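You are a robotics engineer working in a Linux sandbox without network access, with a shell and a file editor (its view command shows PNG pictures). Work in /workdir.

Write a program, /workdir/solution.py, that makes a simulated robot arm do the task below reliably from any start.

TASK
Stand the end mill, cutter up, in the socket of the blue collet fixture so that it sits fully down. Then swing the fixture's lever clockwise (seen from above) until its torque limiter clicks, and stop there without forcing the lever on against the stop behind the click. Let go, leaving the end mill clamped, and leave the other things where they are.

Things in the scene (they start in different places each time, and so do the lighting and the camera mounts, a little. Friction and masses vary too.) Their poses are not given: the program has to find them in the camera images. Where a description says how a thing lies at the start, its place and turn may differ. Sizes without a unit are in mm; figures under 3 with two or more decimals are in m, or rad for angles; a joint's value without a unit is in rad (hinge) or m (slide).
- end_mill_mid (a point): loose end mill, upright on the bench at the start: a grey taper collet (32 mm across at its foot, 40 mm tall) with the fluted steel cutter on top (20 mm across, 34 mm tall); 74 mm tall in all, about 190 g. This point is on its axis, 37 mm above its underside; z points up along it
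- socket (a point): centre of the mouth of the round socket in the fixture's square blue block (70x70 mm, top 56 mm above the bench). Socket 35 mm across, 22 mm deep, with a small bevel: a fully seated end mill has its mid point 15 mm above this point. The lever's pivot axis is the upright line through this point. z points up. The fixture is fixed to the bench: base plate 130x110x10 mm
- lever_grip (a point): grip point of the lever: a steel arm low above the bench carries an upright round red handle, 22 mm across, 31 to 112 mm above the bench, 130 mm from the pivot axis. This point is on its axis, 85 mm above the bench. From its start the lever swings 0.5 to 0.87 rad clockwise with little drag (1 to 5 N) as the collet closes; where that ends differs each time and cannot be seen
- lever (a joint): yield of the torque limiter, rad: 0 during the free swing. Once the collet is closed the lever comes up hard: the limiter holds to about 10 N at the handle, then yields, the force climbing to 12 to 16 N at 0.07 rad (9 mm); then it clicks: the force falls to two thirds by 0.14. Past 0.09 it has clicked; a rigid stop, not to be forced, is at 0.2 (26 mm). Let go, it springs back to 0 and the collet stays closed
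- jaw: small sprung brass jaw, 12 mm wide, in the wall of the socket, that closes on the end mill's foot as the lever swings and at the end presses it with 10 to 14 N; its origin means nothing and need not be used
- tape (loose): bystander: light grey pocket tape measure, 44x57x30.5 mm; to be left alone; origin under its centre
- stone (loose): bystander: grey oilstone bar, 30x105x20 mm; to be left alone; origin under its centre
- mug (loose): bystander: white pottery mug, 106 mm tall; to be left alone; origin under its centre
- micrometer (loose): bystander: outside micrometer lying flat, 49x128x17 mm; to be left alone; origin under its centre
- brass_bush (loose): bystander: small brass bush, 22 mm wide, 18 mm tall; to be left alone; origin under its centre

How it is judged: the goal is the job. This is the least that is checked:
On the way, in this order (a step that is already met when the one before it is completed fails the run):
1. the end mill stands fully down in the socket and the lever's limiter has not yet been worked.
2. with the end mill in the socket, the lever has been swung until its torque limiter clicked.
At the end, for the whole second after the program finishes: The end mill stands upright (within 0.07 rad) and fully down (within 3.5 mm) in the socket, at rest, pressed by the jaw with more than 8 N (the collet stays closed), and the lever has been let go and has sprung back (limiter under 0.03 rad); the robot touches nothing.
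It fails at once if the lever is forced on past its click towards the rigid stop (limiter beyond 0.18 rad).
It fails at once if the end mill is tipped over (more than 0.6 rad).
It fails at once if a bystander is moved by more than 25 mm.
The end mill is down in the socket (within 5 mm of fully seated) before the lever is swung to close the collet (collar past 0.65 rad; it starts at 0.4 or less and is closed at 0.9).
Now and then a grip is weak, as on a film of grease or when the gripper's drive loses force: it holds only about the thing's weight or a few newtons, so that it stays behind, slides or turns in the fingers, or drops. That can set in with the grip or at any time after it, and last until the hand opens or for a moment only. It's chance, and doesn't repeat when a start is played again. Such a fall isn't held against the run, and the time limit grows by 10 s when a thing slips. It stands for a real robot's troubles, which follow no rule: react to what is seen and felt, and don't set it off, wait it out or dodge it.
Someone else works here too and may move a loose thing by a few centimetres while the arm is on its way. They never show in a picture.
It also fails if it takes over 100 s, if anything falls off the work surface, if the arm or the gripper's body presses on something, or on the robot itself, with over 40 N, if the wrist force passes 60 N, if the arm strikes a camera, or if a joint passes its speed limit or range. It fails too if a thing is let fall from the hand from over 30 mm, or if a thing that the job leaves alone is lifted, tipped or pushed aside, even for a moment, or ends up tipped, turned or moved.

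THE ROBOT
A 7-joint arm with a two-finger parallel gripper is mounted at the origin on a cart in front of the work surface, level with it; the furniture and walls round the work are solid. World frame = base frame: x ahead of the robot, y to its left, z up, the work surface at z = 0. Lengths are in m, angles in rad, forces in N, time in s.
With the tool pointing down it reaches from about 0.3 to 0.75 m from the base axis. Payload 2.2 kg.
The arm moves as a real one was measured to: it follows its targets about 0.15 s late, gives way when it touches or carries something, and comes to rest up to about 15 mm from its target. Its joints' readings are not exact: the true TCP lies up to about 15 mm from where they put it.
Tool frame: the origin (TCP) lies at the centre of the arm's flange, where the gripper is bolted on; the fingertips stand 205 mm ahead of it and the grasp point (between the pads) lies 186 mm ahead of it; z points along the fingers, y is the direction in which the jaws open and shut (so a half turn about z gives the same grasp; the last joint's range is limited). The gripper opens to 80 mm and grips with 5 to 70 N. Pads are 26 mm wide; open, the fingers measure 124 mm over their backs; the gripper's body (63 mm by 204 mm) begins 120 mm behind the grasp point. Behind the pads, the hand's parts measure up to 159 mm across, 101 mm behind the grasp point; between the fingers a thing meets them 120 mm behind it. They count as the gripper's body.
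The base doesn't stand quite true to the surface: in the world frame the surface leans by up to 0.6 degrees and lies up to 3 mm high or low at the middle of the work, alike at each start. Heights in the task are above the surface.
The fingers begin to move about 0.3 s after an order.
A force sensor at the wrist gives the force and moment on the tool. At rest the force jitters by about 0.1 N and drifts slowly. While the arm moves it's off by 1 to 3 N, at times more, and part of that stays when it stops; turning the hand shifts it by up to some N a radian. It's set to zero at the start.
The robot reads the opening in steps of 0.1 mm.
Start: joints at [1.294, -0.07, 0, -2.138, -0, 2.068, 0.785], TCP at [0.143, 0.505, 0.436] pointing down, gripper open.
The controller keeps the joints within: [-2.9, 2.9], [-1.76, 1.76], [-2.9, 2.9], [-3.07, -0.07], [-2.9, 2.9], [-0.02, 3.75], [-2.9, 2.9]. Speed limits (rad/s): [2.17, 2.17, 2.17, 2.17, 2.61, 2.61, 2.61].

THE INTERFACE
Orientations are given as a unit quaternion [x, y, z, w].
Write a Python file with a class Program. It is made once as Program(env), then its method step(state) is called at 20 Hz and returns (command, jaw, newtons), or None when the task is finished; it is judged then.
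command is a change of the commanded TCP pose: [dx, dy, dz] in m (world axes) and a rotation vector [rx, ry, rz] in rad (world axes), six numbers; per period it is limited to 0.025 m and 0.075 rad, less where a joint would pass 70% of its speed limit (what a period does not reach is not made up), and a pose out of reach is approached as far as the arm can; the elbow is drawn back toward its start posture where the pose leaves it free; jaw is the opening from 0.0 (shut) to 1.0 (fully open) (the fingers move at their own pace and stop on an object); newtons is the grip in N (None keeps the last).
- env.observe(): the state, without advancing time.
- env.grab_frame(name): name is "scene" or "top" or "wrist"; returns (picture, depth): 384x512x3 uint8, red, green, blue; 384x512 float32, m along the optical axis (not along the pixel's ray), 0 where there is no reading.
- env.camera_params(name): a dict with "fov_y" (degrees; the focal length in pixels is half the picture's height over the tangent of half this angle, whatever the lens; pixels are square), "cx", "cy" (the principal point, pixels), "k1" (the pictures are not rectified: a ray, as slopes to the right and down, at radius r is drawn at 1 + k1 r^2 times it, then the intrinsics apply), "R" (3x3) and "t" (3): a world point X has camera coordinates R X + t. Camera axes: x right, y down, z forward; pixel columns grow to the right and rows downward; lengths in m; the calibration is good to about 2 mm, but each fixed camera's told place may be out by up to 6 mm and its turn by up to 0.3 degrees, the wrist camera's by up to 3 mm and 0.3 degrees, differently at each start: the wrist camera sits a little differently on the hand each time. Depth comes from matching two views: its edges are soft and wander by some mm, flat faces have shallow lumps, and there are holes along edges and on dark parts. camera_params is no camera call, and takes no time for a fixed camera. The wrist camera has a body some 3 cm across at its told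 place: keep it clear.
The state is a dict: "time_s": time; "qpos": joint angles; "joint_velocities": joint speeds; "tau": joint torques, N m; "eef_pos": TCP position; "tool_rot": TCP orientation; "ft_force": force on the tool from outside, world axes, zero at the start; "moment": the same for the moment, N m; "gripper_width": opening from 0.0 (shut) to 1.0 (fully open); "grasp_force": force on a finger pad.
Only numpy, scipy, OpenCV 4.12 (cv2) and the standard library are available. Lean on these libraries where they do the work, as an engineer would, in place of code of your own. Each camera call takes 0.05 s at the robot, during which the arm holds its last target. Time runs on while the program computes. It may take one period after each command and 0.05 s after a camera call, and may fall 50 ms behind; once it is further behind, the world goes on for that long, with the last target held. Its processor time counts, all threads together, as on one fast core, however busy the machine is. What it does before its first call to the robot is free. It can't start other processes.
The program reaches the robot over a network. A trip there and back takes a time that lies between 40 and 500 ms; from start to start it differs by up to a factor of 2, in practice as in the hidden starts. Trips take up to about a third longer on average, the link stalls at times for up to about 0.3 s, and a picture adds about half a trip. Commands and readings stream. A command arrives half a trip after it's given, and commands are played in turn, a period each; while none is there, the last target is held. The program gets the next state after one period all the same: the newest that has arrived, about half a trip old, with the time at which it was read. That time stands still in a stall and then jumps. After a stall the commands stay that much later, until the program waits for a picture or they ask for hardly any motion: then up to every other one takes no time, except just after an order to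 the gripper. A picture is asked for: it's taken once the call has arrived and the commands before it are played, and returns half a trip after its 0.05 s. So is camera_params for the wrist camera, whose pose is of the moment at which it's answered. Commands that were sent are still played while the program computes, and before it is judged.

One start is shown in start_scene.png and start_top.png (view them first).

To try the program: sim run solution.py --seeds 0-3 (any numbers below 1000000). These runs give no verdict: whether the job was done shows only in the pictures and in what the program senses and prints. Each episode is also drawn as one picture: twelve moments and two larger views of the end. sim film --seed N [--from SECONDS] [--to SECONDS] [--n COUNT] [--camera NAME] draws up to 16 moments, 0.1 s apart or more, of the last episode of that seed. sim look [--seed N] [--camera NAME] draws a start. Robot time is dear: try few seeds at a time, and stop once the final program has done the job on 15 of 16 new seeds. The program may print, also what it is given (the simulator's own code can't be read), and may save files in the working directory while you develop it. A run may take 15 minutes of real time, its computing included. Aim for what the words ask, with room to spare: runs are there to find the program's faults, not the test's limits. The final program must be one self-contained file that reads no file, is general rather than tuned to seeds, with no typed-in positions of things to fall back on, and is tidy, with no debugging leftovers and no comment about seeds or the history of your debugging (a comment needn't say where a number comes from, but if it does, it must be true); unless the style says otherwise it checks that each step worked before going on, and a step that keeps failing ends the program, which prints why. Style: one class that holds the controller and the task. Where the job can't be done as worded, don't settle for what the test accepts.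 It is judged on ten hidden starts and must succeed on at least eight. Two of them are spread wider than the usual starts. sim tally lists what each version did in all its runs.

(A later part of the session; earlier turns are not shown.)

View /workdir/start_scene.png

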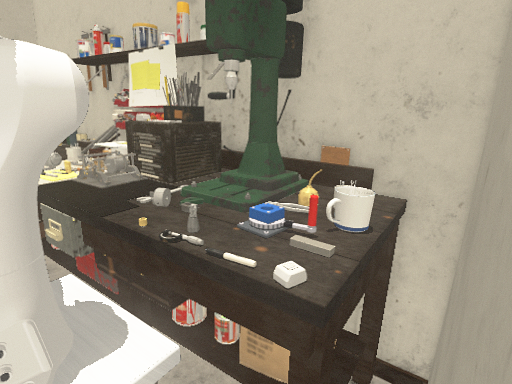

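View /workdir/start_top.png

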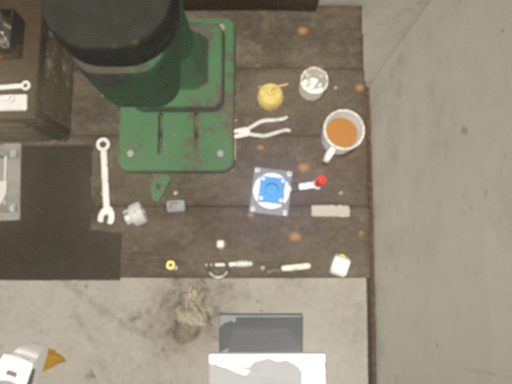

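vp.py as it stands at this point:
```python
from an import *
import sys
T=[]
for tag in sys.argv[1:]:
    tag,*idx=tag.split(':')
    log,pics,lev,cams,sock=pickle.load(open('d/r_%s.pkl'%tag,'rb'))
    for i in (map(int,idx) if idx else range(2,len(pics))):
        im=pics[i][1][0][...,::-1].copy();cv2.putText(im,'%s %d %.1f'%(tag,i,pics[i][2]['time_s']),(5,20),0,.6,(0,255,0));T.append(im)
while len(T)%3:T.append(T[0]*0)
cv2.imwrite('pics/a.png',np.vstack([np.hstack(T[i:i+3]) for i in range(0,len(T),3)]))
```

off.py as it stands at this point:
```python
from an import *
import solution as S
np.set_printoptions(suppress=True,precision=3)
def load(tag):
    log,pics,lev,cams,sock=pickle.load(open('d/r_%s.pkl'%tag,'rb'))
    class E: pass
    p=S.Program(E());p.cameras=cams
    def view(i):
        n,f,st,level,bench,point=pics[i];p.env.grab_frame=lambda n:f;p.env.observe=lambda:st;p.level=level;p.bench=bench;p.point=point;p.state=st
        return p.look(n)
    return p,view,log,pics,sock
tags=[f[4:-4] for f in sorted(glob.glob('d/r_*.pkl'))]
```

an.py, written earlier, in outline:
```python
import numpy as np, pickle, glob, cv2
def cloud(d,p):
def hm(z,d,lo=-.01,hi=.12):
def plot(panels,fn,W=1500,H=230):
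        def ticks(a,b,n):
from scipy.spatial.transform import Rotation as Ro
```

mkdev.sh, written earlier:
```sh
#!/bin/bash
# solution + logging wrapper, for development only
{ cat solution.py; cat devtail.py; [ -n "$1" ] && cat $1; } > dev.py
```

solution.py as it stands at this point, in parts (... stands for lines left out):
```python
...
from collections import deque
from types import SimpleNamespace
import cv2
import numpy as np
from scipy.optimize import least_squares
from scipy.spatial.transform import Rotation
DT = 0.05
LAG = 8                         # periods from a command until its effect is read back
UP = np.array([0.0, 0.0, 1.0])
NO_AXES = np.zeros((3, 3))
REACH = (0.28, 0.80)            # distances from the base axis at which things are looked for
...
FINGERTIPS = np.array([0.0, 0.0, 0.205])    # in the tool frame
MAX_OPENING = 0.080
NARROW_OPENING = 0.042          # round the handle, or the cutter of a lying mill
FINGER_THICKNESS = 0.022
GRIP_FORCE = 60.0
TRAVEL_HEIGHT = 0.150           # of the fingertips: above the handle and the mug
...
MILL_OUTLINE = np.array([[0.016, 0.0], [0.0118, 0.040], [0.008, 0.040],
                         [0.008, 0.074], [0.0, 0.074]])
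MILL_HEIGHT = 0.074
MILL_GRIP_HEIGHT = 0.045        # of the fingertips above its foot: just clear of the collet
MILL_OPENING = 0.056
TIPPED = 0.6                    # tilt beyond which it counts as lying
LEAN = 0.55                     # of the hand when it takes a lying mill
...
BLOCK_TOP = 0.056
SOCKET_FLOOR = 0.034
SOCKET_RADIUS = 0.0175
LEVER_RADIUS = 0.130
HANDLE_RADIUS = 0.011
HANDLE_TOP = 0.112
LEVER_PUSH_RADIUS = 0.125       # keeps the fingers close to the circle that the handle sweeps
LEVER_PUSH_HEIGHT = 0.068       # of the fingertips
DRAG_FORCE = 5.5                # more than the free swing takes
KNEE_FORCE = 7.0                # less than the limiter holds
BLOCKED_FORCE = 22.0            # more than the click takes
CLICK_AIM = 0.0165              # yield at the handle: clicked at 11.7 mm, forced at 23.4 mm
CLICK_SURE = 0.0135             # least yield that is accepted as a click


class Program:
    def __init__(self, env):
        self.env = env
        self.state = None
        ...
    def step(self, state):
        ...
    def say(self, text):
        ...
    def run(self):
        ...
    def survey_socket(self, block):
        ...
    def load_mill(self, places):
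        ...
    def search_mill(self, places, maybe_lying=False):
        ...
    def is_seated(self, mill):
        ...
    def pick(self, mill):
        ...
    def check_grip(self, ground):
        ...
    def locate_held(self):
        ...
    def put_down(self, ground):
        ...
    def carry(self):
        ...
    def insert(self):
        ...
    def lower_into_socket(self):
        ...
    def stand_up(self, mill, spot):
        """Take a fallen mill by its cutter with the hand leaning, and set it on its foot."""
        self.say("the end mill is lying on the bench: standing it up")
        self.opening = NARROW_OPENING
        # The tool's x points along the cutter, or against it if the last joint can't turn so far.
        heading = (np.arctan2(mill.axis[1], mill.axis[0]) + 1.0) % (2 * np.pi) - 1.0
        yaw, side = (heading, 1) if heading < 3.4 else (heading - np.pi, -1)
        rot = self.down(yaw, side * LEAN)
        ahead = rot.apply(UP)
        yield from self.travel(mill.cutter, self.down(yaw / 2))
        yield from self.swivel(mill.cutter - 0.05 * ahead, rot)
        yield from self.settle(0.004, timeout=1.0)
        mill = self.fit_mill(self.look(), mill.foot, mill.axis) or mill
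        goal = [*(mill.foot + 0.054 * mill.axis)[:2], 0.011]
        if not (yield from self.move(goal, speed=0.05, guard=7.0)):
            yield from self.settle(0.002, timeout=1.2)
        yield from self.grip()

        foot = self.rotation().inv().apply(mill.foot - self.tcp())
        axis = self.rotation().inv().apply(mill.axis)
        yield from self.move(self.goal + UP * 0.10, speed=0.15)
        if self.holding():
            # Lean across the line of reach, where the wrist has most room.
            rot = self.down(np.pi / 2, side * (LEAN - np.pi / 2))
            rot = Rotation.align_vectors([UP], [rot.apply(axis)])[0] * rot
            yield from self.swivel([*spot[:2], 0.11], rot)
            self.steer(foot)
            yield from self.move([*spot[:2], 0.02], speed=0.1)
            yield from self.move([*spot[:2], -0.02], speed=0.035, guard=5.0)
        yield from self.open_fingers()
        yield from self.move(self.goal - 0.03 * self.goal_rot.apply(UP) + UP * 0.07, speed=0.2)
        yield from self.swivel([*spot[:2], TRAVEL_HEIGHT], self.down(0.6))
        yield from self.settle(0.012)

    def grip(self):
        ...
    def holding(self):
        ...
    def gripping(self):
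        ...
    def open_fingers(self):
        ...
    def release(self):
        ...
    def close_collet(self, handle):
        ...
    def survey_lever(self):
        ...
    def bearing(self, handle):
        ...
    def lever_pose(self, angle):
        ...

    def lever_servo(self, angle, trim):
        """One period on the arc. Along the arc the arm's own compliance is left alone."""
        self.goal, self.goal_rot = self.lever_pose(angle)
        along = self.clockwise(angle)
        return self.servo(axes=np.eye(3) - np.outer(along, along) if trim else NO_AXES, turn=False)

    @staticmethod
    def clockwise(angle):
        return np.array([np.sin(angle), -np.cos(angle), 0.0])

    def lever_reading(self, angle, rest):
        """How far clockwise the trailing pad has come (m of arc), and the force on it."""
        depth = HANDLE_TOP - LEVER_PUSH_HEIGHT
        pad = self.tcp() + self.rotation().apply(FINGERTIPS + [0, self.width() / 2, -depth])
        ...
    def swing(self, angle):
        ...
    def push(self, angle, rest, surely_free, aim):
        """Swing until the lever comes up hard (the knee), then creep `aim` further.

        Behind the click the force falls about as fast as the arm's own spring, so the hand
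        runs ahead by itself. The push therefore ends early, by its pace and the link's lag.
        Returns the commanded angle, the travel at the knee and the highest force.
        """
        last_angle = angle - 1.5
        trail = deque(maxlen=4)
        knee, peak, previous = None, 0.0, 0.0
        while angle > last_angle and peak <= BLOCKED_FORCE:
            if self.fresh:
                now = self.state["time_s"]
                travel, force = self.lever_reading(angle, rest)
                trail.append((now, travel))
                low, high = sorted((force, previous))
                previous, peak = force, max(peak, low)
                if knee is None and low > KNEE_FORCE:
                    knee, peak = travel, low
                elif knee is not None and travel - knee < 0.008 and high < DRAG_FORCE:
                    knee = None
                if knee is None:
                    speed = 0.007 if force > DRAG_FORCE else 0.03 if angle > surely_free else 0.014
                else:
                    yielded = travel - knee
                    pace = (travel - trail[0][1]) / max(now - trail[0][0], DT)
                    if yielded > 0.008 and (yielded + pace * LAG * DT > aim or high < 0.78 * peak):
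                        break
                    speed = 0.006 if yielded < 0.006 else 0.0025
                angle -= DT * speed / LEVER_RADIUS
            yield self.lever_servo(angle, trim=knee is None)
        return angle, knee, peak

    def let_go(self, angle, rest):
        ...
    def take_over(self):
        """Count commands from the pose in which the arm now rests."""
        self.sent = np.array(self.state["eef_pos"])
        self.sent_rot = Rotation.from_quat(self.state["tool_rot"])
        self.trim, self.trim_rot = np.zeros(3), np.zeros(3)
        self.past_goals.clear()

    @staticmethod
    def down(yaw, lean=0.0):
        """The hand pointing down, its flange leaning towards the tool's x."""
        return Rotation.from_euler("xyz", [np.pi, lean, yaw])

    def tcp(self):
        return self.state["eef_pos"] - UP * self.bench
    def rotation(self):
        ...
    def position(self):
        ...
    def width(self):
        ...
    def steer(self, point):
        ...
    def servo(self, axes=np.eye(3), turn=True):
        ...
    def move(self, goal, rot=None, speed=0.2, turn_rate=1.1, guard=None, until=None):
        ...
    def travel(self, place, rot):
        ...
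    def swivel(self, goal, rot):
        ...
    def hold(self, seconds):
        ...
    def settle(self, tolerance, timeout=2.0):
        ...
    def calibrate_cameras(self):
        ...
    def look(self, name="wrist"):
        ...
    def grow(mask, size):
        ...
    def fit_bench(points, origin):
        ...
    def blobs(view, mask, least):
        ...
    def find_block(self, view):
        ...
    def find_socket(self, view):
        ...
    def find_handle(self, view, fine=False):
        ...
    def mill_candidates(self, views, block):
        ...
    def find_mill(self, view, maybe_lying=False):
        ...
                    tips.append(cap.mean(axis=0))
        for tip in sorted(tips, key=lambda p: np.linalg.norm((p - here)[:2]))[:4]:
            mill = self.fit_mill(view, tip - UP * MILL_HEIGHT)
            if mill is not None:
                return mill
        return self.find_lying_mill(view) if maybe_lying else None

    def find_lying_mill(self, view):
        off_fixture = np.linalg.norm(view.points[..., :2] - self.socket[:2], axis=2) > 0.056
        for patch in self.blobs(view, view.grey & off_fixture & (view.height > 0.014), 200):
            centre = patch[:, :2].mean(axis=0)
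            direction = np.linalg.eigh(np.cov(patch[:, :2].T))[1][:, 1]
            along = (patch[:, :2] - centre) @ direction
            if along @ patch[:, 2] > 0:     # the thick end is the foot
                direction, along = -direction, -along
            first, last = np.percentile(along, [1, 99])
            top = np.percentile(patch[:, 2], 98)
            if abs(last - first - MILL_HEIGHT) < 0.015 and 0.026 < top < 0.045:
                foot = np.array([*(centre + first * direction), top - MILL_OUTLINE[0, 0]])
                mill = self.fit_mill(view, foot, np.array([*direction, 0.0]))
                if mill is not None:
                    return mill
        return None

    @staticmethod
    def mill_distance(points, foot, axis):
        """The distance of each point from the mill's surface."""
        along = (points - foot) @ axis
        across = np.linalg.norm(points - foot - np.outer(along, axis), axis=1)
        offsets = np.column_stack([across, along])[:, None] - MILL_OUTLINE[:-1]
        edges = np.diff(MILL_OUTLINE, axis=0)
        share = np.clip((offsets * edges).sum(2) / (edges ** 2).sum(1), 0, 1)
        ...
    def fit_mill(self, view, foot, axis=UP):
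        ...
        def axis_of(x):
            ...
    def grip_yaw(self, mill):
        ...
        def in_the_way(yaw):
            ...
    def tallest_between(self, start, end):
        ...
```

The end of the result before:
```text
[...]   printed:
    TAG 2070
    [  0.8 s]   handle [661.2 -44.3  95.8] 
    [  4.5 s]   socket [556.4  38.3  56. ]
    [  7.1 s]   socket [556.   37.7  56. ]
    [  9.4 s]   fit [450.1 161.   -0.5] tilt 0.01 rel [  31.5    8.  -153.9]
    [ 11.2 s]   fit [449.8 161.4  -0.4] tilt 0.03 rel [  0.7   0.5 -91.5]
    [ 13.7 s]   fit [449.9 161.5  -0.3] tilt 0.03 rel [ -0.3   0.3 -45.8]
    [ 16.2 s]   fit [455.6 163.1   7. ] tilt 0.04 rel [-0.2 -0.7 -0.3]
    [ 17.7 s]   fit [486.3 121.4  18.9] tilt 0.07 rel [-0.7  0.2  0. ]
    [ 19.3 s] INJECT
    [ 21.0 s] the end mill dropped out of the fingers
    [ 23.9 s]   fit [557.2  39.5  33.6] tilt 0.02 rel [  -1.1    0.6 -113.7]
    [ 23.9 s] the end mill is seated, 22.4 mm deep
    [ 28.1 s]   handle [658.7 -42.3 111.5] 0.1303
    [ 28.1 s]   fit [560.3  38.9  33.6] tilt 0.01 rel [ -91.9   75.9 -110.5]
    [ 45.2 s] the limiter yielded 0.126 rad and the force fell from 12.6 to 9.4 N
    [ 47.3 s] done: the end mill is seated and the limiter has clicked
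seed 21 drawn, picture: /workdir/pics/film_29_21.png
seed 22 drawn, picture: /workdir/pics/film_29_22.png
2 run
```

```bash
cd /workdir; python3 vp.py 2071:-4:-3:-2; python3 - <<'E'
from off import *
p,view,log,pics,sock=load('2071');p.socket=sock
v=view(-4);m=v.grey&(np.linalg.norm(v.points[...,:2]-sock[:2],axis=2)<.09)&(v.height>.06);P=v.points[m];print(len(P),np.percentile(P-sock*[1,1,0],[0,50,100],axis=0))
E
```

View /workdir/pics/a.png

View /workdir/pics/film_29_21.png

```text
2327 [[-0.018 -0.035  0.06 ]
 [ 0.016 -0.007  0.078]
 [ 0.054  0.031  0.084]]
```

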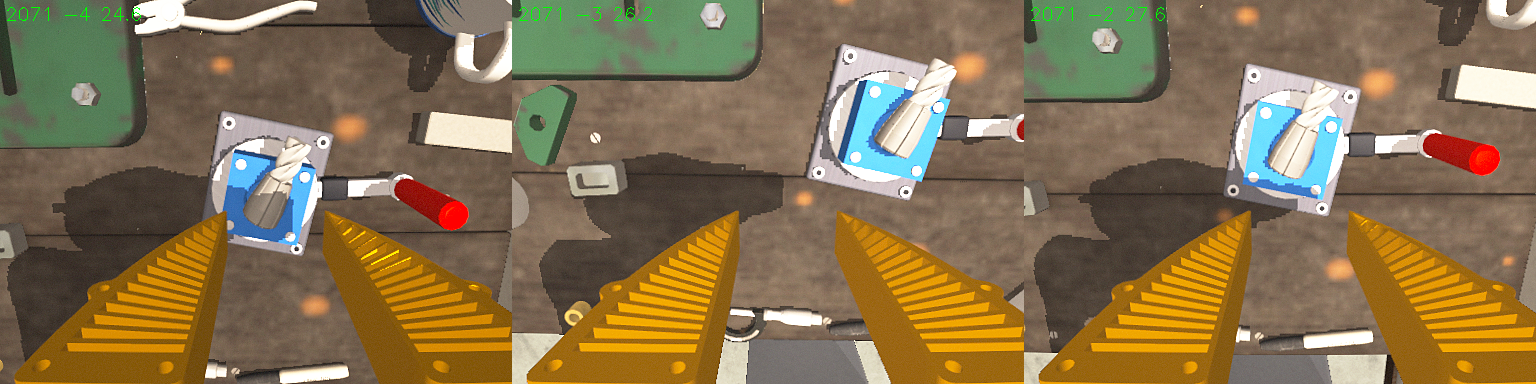

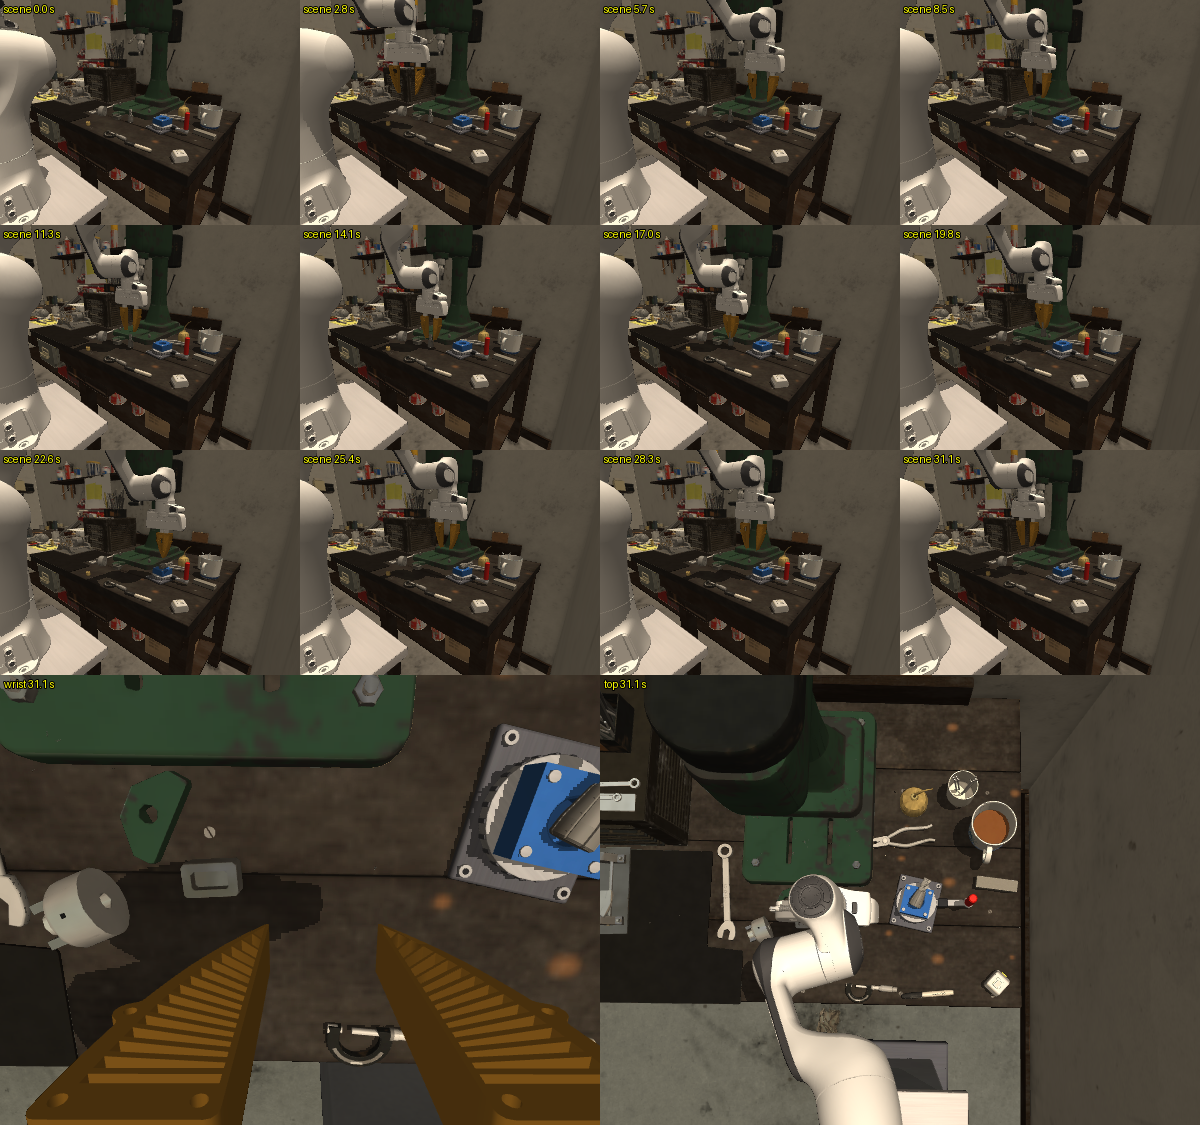

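```bash
cd /workdir; python3 - <<'E'
s=open('solution.py').read()
def between(a,b,new):
    global s
    i=s.index(a);j=s.index(b,i);s=s[:i]+new+s[j:]
def rep(a,b):
    global s
    assert a in s,a
    s=s.replace(a,b)
between("    def find_lying_mill","    @staticmethod\n    def mill_distance",'''    def find_lying_mill(self, view):
        """The mill on its side, on the bench or on top of the block."""
        distance = np.linalg.norm(view.points[..., :2] - self.socket[:2], axis=2)
        for ground, region in ((0.0, distance > 0.056), (BLOCK_TOP - 0.004, distance < 0.09)):
            for patch in self.blobs(view, view.grey & region & (view.height > ground + 0.014), 200):
                centre = patch[:, :2].mean(axis=0)
                direction = np.linalg.eigh(np.cov(patch[:, :2].T))[1][:, 1]
                along = (patch[:, :2] - centre) @ direction
                first, last = np.percentile(along, [1, 99])
                top = np.percentile(patch[:, 2], 98)
                if abs(last - first - MILL_HEIGHT) > 0.015 or not 0.026 < top - ground < 0.045:
                    continue
                for end, sign in ((first, 1), (last, -1)):
                    foot = np.array([*(centre + end * direction), top - MILL_OUTLINE[0, 0]])
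                    mill = self.fit_mill(view, foot, np.array([*(sign * direction), 0.0]))
                    if mill is not None:
                        return mill
        return None

''')
rep("goal = [*(mill.foot + 0.054 * mill.axis)[:2], 0.011]","goal = [*(mill.cutter - 0.003 * mill.axis)[:2], max(mill.cutter[2] - 0.002, 0.011)]")
rep("the end mill is lying on the bench: standing it up","the end mill has fallen over: standing it up")
open('solution.py','w').write(s)
E
python3 - <<'E'
from off import *
for t in tags:
    p,view,log,pics,sock=load(t);p.socket=sock;o=[]
    for i in range(2,len(pics)):
        m=p.find_lying_mill(view(i))
        if m is not None:o.append('%d %s %.2f %s'%(i,(m.foot*1e3).round().astype(int),m.tilt,m.axis.round(1)))
    if o:print(t,o)
E
sed -i 's/<0.075/<0.085/' inj.py; ./mkdev.sh inj.py; cp dev.py devA.py;./mkdev.sh inj2.py; cp dev.py devB.py
sim run devA.py --seeds 8 ; sim run devB.py --seeds 21
```

```text
1244 ['11 [634 -60  11] 1.46 [ 0.1 -1.   0.1]']
1375 ['10 [546 -34  11] 1.47 [ 0.2 -1.   0.1]']
1495 ['13 [522 118  15] 1.66 [-0.   1.  -0.1]', '14 [520 118  16] 1.67 [-0.   1.  -0.1]', '15 [521 117  16] 1.68 [-0.   1.  -0.1]', '16 [521 115  17] 1.68 [-0.   1.  -0.1]']
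1496 ['9 [526  15  16] 1.68 [-0.3  0.9 -0.1]', '10 [525  15  16] 1.68 [-0.3  0.9 -0.1]', '11 [525  15  17] 1.69 [-0.3  0.9 -0.1]', '12 [524  15  17] 1.70 [-0.3  0.9 -0.1]']
1726 ['9 [529  23  16] 1.68 [-0.3  0.9 -0.1]', '10 [531  26  17] 1.70 [-0.3  0.9 -0.1]']
1727 ['3 [381  -7  -2] 1.43 [ 0.1 -1.   0.1]', '9 [521 115  16] 1.67 [-0.   1.  -0.1]', '10 [519 113  16] 1.67 [ 0.   1.  -0.1]']
1845 ['11 [560 -11  11] 1.46 [ 0.  -1.   0.1]']
1847 ['11 [557 -23  11] 1.46 [ 0.  -1.   0.1]']
2071 ['9 [601 -14  65] 1.49 [ 0.9 -0.4  0.1]', '10 [601 -14  65] 1.48 [ 0.9 -0.4  0.1]', '11 [602 -15  65] 1.48 [ 0.9 -0.4  0.1]']
seed 8: ran (98.12 s, 0.19 s of it while the program computed)
  peaks (forces smoothed over 0.04 s; joint_speed as a share of its limit): {'wrist_N': 14.38, 'joint_speed': 0.7}; upsets: ['end_mill was moved 16 mm at 8.6 s']
  printed:
    TAG 2181
    [  1.1 s]   handle [631.1 -49.6  88.2] 
    [  5.4 s]   socket [531.5  26.6  56. ]
    [  7.2 s]   socket [530.7  27.1  56. ]
    [  9.8 s]   fit [504.7 278.   -1.3] tilt 0.01 rel [  39.1   16.1 -155.1]
    [ 12.5 s]   fit [503.1 279.7  -0.6] tilt 0.02 rel [  0.7   2.5 -91. ]
    [ 15.1 s]   fit [502.3 280.3  -0.4] tilt 0.02 rel [ -2.4  -0.3 -44.6]
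    [ 17.8 s]   fit [505.9 282.7   8.2] tilt 0.03 rel [-3.  -0.2  0.3]
    [ 20.5 s]   fit [515.5 132.8  19.7] tilt 0.02 rel [ 0.5 -0.  -0.1]
    [ 21.5 s] INJECT
    [ 22.6 s] the end mill slipped on the way over the fixture
    [ 26.0 s]   fit None
    [ 26.0 s]   fit None
    [ 26.0 s]   fit [504.6 186.   15.5] tilt 1.66 rel [ -26.1  159.7 -135.9]
    [ 26.0 s] the end mill has fallen over: standing it up
    [ 31.2 s]   fit [502.5 184.4  16.5] tilt 1.68 rel [  4.4 -81.1 -40.1]
    [ 48.6 s]   fit [515.3 288.3  -1. ] tilt 0.02 rel [   8.9   10.9 -150.2]
    [ 50.9 s]   fit [514.8 288.5  -0.8] tilt 0.02 rel [ -0.9   0.7 -90.1]
    [ 53.7 s]   fit [513.8 290.2  -0.3] tilt 0.03 rel [ -1.9   0.8 -42.5]
    [ 56.4 s]   fit [518.9 290.7  10.6] tilt 0.04 rel [-1.9  0.5  2.8]
    [ 60.4 s]   fit [521.  131.9  31.5] tilt 0.02 rel [ 0.5 -0.1 -0. ]
    [ 64.0 s]   fit [528.8  27.6  65.7] tilt 0.04 rel [-0.1 -0.3 -0. ]
    [ 72.0 s]   fit [531.7  27.3  33.6] tilt 0.03 rel [  -6.4    1.1 -120.4]
    [ 72.0 s] the end mill is seated, 22.4 mm deep
    [ 76.6 s]   handle [635.8 -49.8 111.6] 0.1302
    [ 76.6 s]   fit [534.5  24.1  33.7] tilt 0.02 rel [ -92.5   73.8 -109.8]
    [ 94.3 s] the limiter yielded 0.147 rad and the force fell from 12.4 to 5.0 N
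    [ 96.5 s] done: the end mill is seated and the limiter has clicked
seed 8 drawn, picture: /workdir/pics/film_30_8.png
1 run
seed 21: ran (100.91 s, 0.23 s of it while the program computed)
  peaks (forces smoothed over 0.04 s; joint_speed as a share of its limit): {'wrist_N': 15.42, 'joint_speed': 0.63}
  printed:
    TAG 2201
    [  0.6 s]   handle [ 617.3 -146.7   78.6] 
    [  5.4 s]   socket [614.9 -22.3  56. ]
    [  7.1 s]   socket [615.4 -21.4  56. ]
    [  9.5 s]   fit [576.1 162.7  -0.8] tilt 0.03 rel [  22.    -1.1 -152.3]
    [ 12.2 s]   fit [576.3 163.   -0.7] tilt 0.02 rel [  1.6   0.9 -89.9]
    [ 14.7 s]   fit [575.9 162.9  -0.6] tilt 0.02 rel [ -1.5  -0.5 -43.5]
    [ 17.1 s]   fit [579.7 165.    9.7] tilt 0.04 rel [-1.8 -0.2  1.9]
    [ 18.9 s]   fit [594.8  84.1  17.4] tilt 0.06 rel [-0.5  0.8 -0.1]
    [ 20.4 s] INJECT
    [ 22.1 s] the end mill dropped out of the fingers
    [ 24.7 s]   fit None
    [ 24.7 s]   fit None
    [ 24.7 s]   fit None
    [ 24.7 s]   fit None
    [ 24.7 s]   fit None
    [ 24.7 s]   fit [601.3 -13.3  65.5] tilt 1.50 rel [-19.9   8.6 -80. ]
    [ 24.7 s] the end mill has fallen over: standing it up
    [ 28.4 s]   fit [601.5 -15.7  65. ] tilt 1.48 rel [-51.3  34.6 -47. ]
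    [ 47.1 s]   fit None
    [ 49.0 s]   fit [532.1 169.5  -0.6] tilt 0.03 rel [ -38.2  102.9 -150.5]
    [ 52.7 s]   fit [532.2 169.7  -0.7] tilt 0.03 rel [ -1.5   0.6 -88.9]
    [ 55.2 s]   fit [531.9 169.7  -0.7] tilt 0.03 rel [ -1.4   0.  -43.7]
    [ 57.5 s]   fit [536.  171.8  -0.6] tilt 0.05 rel [ -4.   -0.2 -10.3]
    [ 57.5 s] the end mill has slipped in the fingers
    [ 60.0 s]   fit [535.3 171.1  -0.7] tilt 0.04 rel [   0.6    1.4 -146.5]
    [ 62.6 s]   fit [536.1 171.3  -0.7] tilt 0.04 rel [  0.5   0.2 -88.9]
    [ 65.1 s]   fit [536.  171.4  -0.6] tilt 0.02 rel [ -1.2  -0.1 -45. ]
    [ 67.4 s]   fit [541.9 173.3   6.6] tilt 0.04 rel [-1.4 -0.1 -0. ]
    [ 69.3 s]   fit [578.3  79.6  18.8] tilt 0.07 rel [-0.2  0.4  0.1]
    [ 72.3 s]   fit [614.9 -22.8  64.9] tilt 0.08 rel [-0.   0.8 -0.1]
    [ 79.3 s]   fit [613.2 -21.5  32.9] tilt 0.03 rel [  -8.4    0.7 -115.6]
    [ 79.3 s] the end mill is seated, 23.1 mm deep
    [ 82.8 s]   handle [ 616.  -148.1  111.3] 0.1266
    [ 82.8 s]   fit [612.5 -21.8  33.3] tilt 0.01 rel [  -6.4  122.9 -110.3]
    [ 97.3 s] the limiter yielded 0.129 rad and the force fell from 11.6 to 6.8 N
    [ 99.2 s] done: the end mill is seated and the limiter has clicked
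seed 21 drawn, picture: /workdir/pics/film_31_21.png
1 run
```

```bash
cd /workdir; python3 - <<'E'
from an import *
for t in ('2181','2201','2070'):
    log,pics,lev,cams,sock=pickle.load(open('d/r_%s.pkl'%t,'rb'))
    a=np.array([l[1] for l in lev]);k=np.argmin(a);F={l['time_s']:2*l['grasp_force'] for l in log}
    kn=[l[2][0] for l in lev if F.get(l[0],0)>7][0]
    print(t)
    for l in lev[k-16:k+18:1]: print('  t %.2f cmd %.1f y %.1f F %.1f'%(l[0],-l[1]*130-kn*1e3,(l[2][0]-kn)*1e3,F.get(l[0],-1)),l[4].round(1))
E
```

```text
2181
  t 91.39 cmd 57.9 y 11.5 F 12.3 [13.  -0.4 -1.7]
  t 91.43 cmd 58.1 y 11.6 F 12.3 [12.9 -0.5 -1.1]
  t 91.48 cmd 58.2 y 11.7 F 12.2 [12.6 -0.6 -1.5]
  t 91.50 cmd 58.3 y 11.8 F 12.2 [12.7 -0.5 -1.5]
  t 91.55 cmd 58.4 y 12.0 F 12.2 [12.6 -0.7 -1.3]
  t 91.63 cmd 58.6 y 12.3 F 12.1 [13.  -0.6 -1.2]
  t 91.67 cmd 58.7 y 12.4 F 12.1 [12.6 -0.7 -1.3]
  t 91.72 cmd 58.8 y 12.6 F 12.1 [12.7 -0.7 -1.2]
  t 91.77 cmd 58.9 y 12.7 F 12.0 [12.9 -0.8 -1.2]
  t 91.82 cmd 59.1 y 13.0 F 12.0 [12.7 -1.  -1. ]
  t 91.88 cmd 59.2 y 13.2 F 11.9 [12.6 -0.8 -1.2]
  t 91.93 cmd 59.3 y 13.4 F 11.8 [12.2 -0.9 -0.8]
  t 91.97 cmd 59.4 y 13.6 F 11.7 [12.3 -0.8 -1.1]
  t 92.03 cmd 59.6 y 13.9 F 11.6 [12.3 -1.1 -1.1]
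  t 92.08 cmd 59.7 y 14.1 F 11.5 [12.  -1.2 -1. ]
  t 92.12 cmd 59.8 y 14.3 F 11.4 [12.  -1.2 -0.8]
  t 92.14 cmd 59.9 y 14.4 F 11.4 [11.7 -1.1 -0.6]
  t 92.14 cmd 59.9 y 14.4 F 11.4 [11.7 -1.1 -0.6]
  t 92.14 cmd 59.9 y 14.4 F 11.4 [11.7 -1.1 -0.6]
  t 92.34 cmd 50.9 y 14.9 F 10.7 [11.  -1.3 -0.3]
  t 92.40 cmd 49.9 y 15.3 F 10.4 [10.8 -1.5 -0.7]
  t 92.45 cmd 48.9 y 15.6 F 10.2 [10.7 -1.3 -0.1]
  t 92.48 cmd 47.9 y 15.8 F 10.0 [10.6 -1.5 -0.5]
  t 92.53 cmd 46.9 y 16.1 F 9.7 [10.2 -1.3 -0.5]
  t 92.59 cmd 45.9 y 16.6 F 9.2 [ 9.7 -1.3  0.4]
  t 92.64 cmd 44.9 y 17.1 F 8.8 [ 9.6 -1.6  0.7]
  t 92.69 cmd 43.9 y 17.6 F 8.2 [ 8.8 -2.   0.6]
  t 92.74 cmd 42.9 y 18.3 F 7.6 [ 8.  -2.3  0.5]
  t 92.79 cmd 41.9 y 19.0 F 6.8 [ 7.  -2.5  0.6]
  t 92.84 cmd 40.9 y 19.2 F 5.0 [ 5.2 -3.   0.6]
  t 92.89 cmd 39.9 y 18.7 F 6.7 [ 7.  -3.3 -1. ]
  t 92.93 cmd 38.9 y 18.1 F 8.0 [ 8.4 -3.1 -2.4]
  t 92.98 cmd 37.9 y 17.5 F 8.7 [ 9.1 -4.  -4. ]
  t 93.04 cmd 36.9 y 16.9 F 9.0 [ 9.4 -4.  -4.7]
2201
  t 94.64 cmd 54.6 y 10.9 F 11.5 [10.  -7.7 -5.6]
  t 94.72 cmd 54.7 y 11.2 F 11.5 [10.  -7.7 -5.5]
  t 94.76 cmd 54.9 y 11.3 F 11.4 [ 9.9 -7.5 -5.5]
  t 94.82 cmd 55.0 y 11.5 F 11.4 [ 9.8 -7.8 -5.7]
  t 94.86 cmd 55.1 y 11.7 F 11.4 [ 9.6 -7.9 -5.8]
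  t 94.91 cmd 55.2 y 11.9 F 11.3 [10.  -7.8 -5.5]
  t 94.96 cmd 55.4 y 12.0 F 11.3 [ 9.5 -7.8 -5.7]
  t 95.02 cmd 55.5 y 12.3 F 11.2 [ 9.6 -7.8 -5.7]
  t 95.06 cmd 55.6 y 12.4 F 11.2 [ 9.3 -8.  -5.5]
  t 95.12 cmd 55.7 y 12.7 F 11.1 [ 9.3 -7.4 -5.5]
  t 95.17 cmd 55.9 y 12.9 F 11.0 [ 9.4 -7.7 -5.4]
  t 95.21 cmd 56.0 y 13.0 F 11.0 [ 9.2 -7.6 -5.3]
  t 95.24 cmd 56.1 y 13.2 F 10.9 [ 9.1 -7.5 -5.3]
  t 95.32 cmd 56.2 y 13.5 F 10.8 [ 9.2 -7.3 -5.5]
  t 95.36 cmd 56.4 y 13.8 F 10.7 [ 9.2 -7.1 -5.1]
  t 95.40 cmd 56.5 y 14.0 F 10.6 [ 8.9 -7.7 -4.9]
  t 95.46 cmd 56.6 y 14.2 F 10.4 [ 8.4 -7.2 -5.2]
  t 95.51 cmd 47.6 y 13.9 F 10.3 [ 8.9 -7.3 -5.2]
  t 95.57 cmd 46.6 y 14.1 F 10.1 [ 8.7 -6.9 -4.9]
  t 95.61 cmd 45.6 y 14.3 F 9.9 [ 8.5 -7.  -5. ]
  t 95.65 cmd 44.6 y 14.5 F 9.8 [ 8.2 -6.8 -4.7]
  t 95.69 cmd 43.6 y 14.8 F 9.6 [ 8.2 -6.7 -4.8]
  t 95.77 cmd 42.6 y 15.3 F 9.2 [ 7.8 -6.5 -4.3]
  t 95.81 cmd 41.6 y 15.6 F 8.9 [ 7.6 -6.1 -4.2]
  t 95.87 cmd 40.6 y 16.1 F 8.5 [ 7.  -6.  -4.4]
  t 95.90 cmd 39.6 y 16.4 F 8.3 [ 6.8 -5.7 -3.9]
  t 95.92 cmd 38.6 y 16.7 F 8.1 [ 6.6 -5.8 -3.7]
  t 95.97 cmd 37.6 y 16.8 F 6.8 [ 5.5 -4.9 -4. ]
  t 96.05 cmd 36.6 y 16.2 F 7.8 [ 7.  -5.5 -6.1]
  t 96.11 cmd 35.6 y 15.3 F 8.5 [ 8.2 -5.9 -6.8]
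  t 96.17 cmd 34.6 y 14.3 F 9.3 [ 9.1 -6.1 -8. ]
  t 96.22 cmd 33.6 y 13.4 F 9.8 [10.  -6.1 -8.8]
  t 96.27 cmd 32.6 y 12.4 F 10.3 [10.  -6.4 -9. ]
  t 96.32 cmd 31.6 y 11.3 F 10.7 [10.2 -6.8 -9.6]
2070
  t 42.38 cmd 59.5 y 11.1 F 12.6 [12.7 -1.5 -1.2]
  t 42.42 cmd 59.6 y 11.3 F 12.5 [12.4 -1.4 -1.4]
  t 42.48 cmd 59.7 y 11.4 F 12.5 [12.4 -1.4 -1.1]
  t 42.52 cmd 59.9 y 11.6 F 12.5 [12.4 -1.4 -1.2]
  t 42.58 cmd 60.0 y 11.7 F 12.5 [12.4 -1.5 -1.3]
  t 42.62 cmd 60.1 y 11.9 F 12.4 [12.3 -1.6 -1.5]
  t 42.66 cmd 60.2 y 12.0 F 12.4 [12.4 -1.7 -1.1]
  t 42.70 cmd 60.4 y 12.2 F 12.4 [12.2 -1.5 -1.5]
  t 42.76 cmd 60.5 y 12.4 F 12.3 [12.2 -1.8 -1.2]
  t 42.82 cmd 60.6 y 12.6 F 12.2 [11.9 -1.5 -1.1]
  t 42.87 cmd 60.7 y 12.8 F 12.2 [12.  -1.8 -1. ]
  t 42.92 cmd 60.9 y 13.1 F 12.1 [11.8 -1.9 -1.2]
  t 42.98 cmd 61.0 y 13.3 F 12.0 [12.2 -1.9 -1. ]
  t 43.02 cmd 61.1 y 13.5 F 11.9 [11.8 -1.8 -1.1]
  t 43.07 cmd 61.2 y 13.7 F 11.8 [11.6 -1.8 -1.1]
  t 43.12 cmd 61.4 y 14.0 F 11.7 [11.6 -1.7 -1.3]
  t 43.17 cmd 61.5 y 14.3 F 11.5 [11.6 -1.8 -1. ]
  t 43.22 cmd 52.5 y 13.9 F 11.4 [11.4 -2.1 -1.1]
  t 43.27 cmd 51.5 y 14.1 F 11.2 [11.1 -2.5 -1. ]
  t 43.30 cmd 50.5 y 14.3 F 11.1 [11.1 -2.3 -0.9]
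  t 43.35 cmd 49.5 y 14.6 F 10.9 [10.8 -2.  -0.8]
  t 43.38 cmd 48.5 y 14.7 F 10.8 [10.7 -2.2 -0.3]
  t 43.48 cmd 47.5 y 15.3 F 10.3 [10.4 -2.4 -0.4]
  t 43.52 cmd 46.5 y 15.7 F 10.0 [ 9.8 -2.3 -0.1]
  t 43.56 cmd 45.5 y 16.0 F 9.8 [ 9.3 -2.2 -0.3]
  t 43.61 cmd 44.5 y 16.4 F 9.4 [ 9.3 -2.5  0. ]
  t 43.67 cmd 43.5 y 16.2 F 9.6 [ 9.7 -3.7 -1.1]
  t 43.73 cmd 42.5 y 15.5 F 10.6 [10.4 -3.5 -3.7]
  t 43.77 cmd 41.5 y 15.0 F 11.0 [10.5 -3.5 -5.3]
  t 43.83 cmd 40.5 y 14.7 F 10.9 [10.1 -3.8 -5. ]
  t 43.87 cmd 39.5 y 14.3 F 10.9 [10.  -3.7 -4.9]
  t 43.90 cmd 38.5 y 13.7 F 11.2 [10.8 -3.6 -5. ]
  t 43.93 cmd 37.5 y 13.0 F 11.7 [11.9 -3.4 -6. ]
  t 44.02 cmd 36.5 y 10.6 F 12.7 [12.3 -3.2 -6.8]
```

```bash
cd /workdir; cat > model.py <<'E'
import numpy as np
def F(y,pk): return pk-(pk-9.5)*((y-9.3)/9.3)**2 if y<9.3 else pk-pk/3*((y-9.3)/8.8)**2
def run(pk,delay,aim,creep,look,ratio,stall=0,k=.68,c=.13):
    y=2;cmd=y+F(y,pk)/k;C=[cmd]*40;Y=[y]*5;trig=None;p=0
    for i in range(2000):
        if trig is None:
            pace=(Y[-1]-Y[-4])/.15;p=max(p,F(y,pk))
            if y>8 and (y+pace*look>aim or F(y,pk)<ratio*p): trig=i;yt=y
            cmd+=.05*(6 if y<6 else creep)
        C.append(cmd)
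        if trig is not None and (i-trig)*.05>=delay+stall: return round(yt,1),round(y,1),round(i*.05,1)
        u=C[-1-int(delay/.05)]
        for _ in range(5): y+=.01*(k*(u-y)-F(y,pk))/c
        Y.append(y)
for name,a in(('now',(16.5,2.5,.4,.78)),('new',(15.5,2.,.55,.9))):
    print(name)
    for pk in(12,13.5,16): print(' ',pk,[run(pk,d,*a,stall=s) for d,s in((.25,0),(.45,0),(.45,.15),(.5,.3))])
E
python3 model.py
```

```text
now
  12 [(14.5, 16.2, 4.1), (14.7, 18.6, 4.2), (14.7, 21.2, 4.4), (14.5, 27.6, 4.5)]
  13.5 [(14.6, 16.7, 4.4), (14.5, 19.2, 4.5), (14.5, 23.3, 4.7), (14.6, 74.8, 4.9)]
  16 [(14.2, 16.6, 4.8), (14.5, 21.8, 4.9), (14.5, 37.8, 5.1), (14.2, 9.01107018545061e+67, 5.2)]
new
  12 [(13.7, 14.8, 4.4), (13.7, 16.0, 4.4), (13.7, 17.1, 4.5), (13.7, 19.0, 4.7)]
  13.5 [(13.6, 14.8, 4.7), (13.6, 16.2, 4.7), (13.6, 17.6, 4.9), (13.6, 20.7, 5.0)]
  16 [(13.3, 14.7, 5.1), (13.3, 16.4, 5.1), (13.3, 18.6, 5.2), (13.3, 26.7, 5.4)]
```

```bash
cd /workdir; python3 - <<'E'
s=open('solution.py').read()
def rep(a,b):
    global s
    assert a in s,a
    s=s.replace(a,b)
rep("CLICK_AIM = 0.0165 ","CLICK_AIM = 0.0155 ")
rep("CLICK_SURE = 0.0135 ","CLICK_LOOKAHEAD = 0.55          # s for an order to stop to take effect, with some to spare\nCLICK_SURE = 0.0135 ")
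rep("""                    if yielded > 0.008 and (yielded + pace * LAG * DT > aim or high < 0.78 * peak):
""","""                    expected = yielded + pace * CLICK_LOOKAHEAD
                    if yielded > 0.008 and (expected > aim or high < 0.88 * peak):
""")
rep("if yielded < 0.006 else 0.0025","if yielded < 0.006 else 0.002")
rep("""                    if mill is not None:
                        return mill
        return None
""","""                    if mill is not None and mill.foot[2] > 0.0135:     # the lever's arm lies lower
                        return mill
        return None
""")
open('solution.py','w').write(s)
E
awk 'length>100' solution.py; sim run solution.py --seeds 100-103
```

```text
seed 100: ran (53.03 s, 0.11 s of it while the program computed)
  peaks (forces smoothed over 0.04 s; joint_speed as a share of its limit): {'wrist_N': 14.91, 'joint_speed': 0.45}
  printed:
    [ 28.3 s] the end mill is seated, 22.8 mm deep
    [ 49.4 s] the limiter yielded 0.112 rad and the force fell from 11.8 to 10.0 N
    [ 51.4 s] done: the end mill is seated and the limiter has clicked
seed 101: ran (55.95 s, 0.06 s of it while the program computed)
  peaks (forces smoothed over 0.04 s; joint_speed as a share of its limit): {'wrist_N': 14.94, 'joint_speed': 0.45}
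  printed:
    [ 31.5 s] the end mill is seated, 23.0 mm deep
    [ 52.6 s] the limiter yielded 0.106 rad and the force fell from 12.5 to 10.4 N
    [ 54.5 s] done: the end mill is seated and the limiter has clicked
seed 102: ran (57.22 s, 0.06 s of it while the program computed)
  peaks (forces smoothed over 0.04 s; joint_speed as a share of its limit): {'wrist_N': 16.27, 'joint_speed': 0.46}; upsets: ['end_mill was moved 26 mm at 2.6 s']
  printed:
    [ 32.0 s] the end mill is seated, 22.5 mm deep
    [ 53.7 s] the limiter yielded 0.110 rad and the force fell from 11.9 to 9.9 N
    [ 55.6 s] done: the end mill is seated and the limiter has clicked
seed 103: ran (56.28 s, 0.06 s of it while the program computed)
  peaks (forces smoothed over 0.04 s; joint_speed as a share of its limit): {'wrist_N': 14.03, 'joint_speed': 0.44}; upsets: ['end_mill was moved 18 mm at 2.6 s']
  printed:
    [ 30.3 s] the end mill is seated, 22.3 mm deep
    [ 52.6 s] the limiter yielded 0.114 rad and the force fell from 12.8 to 10.6 N
    [ 54.6 s] done: the end mill is seated and the limiter has clicked
seed 100 drawn, picture: /workdir/pics/film_35_100.png
seed 101 drawn, picture: /workdir/pics/film_35_101.png
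seed 102 drawn, picture: /workdir/pics/film_35_102.png
seed 103 drawn, picture: /workdir/pics/film_35_103.png
4 run
```

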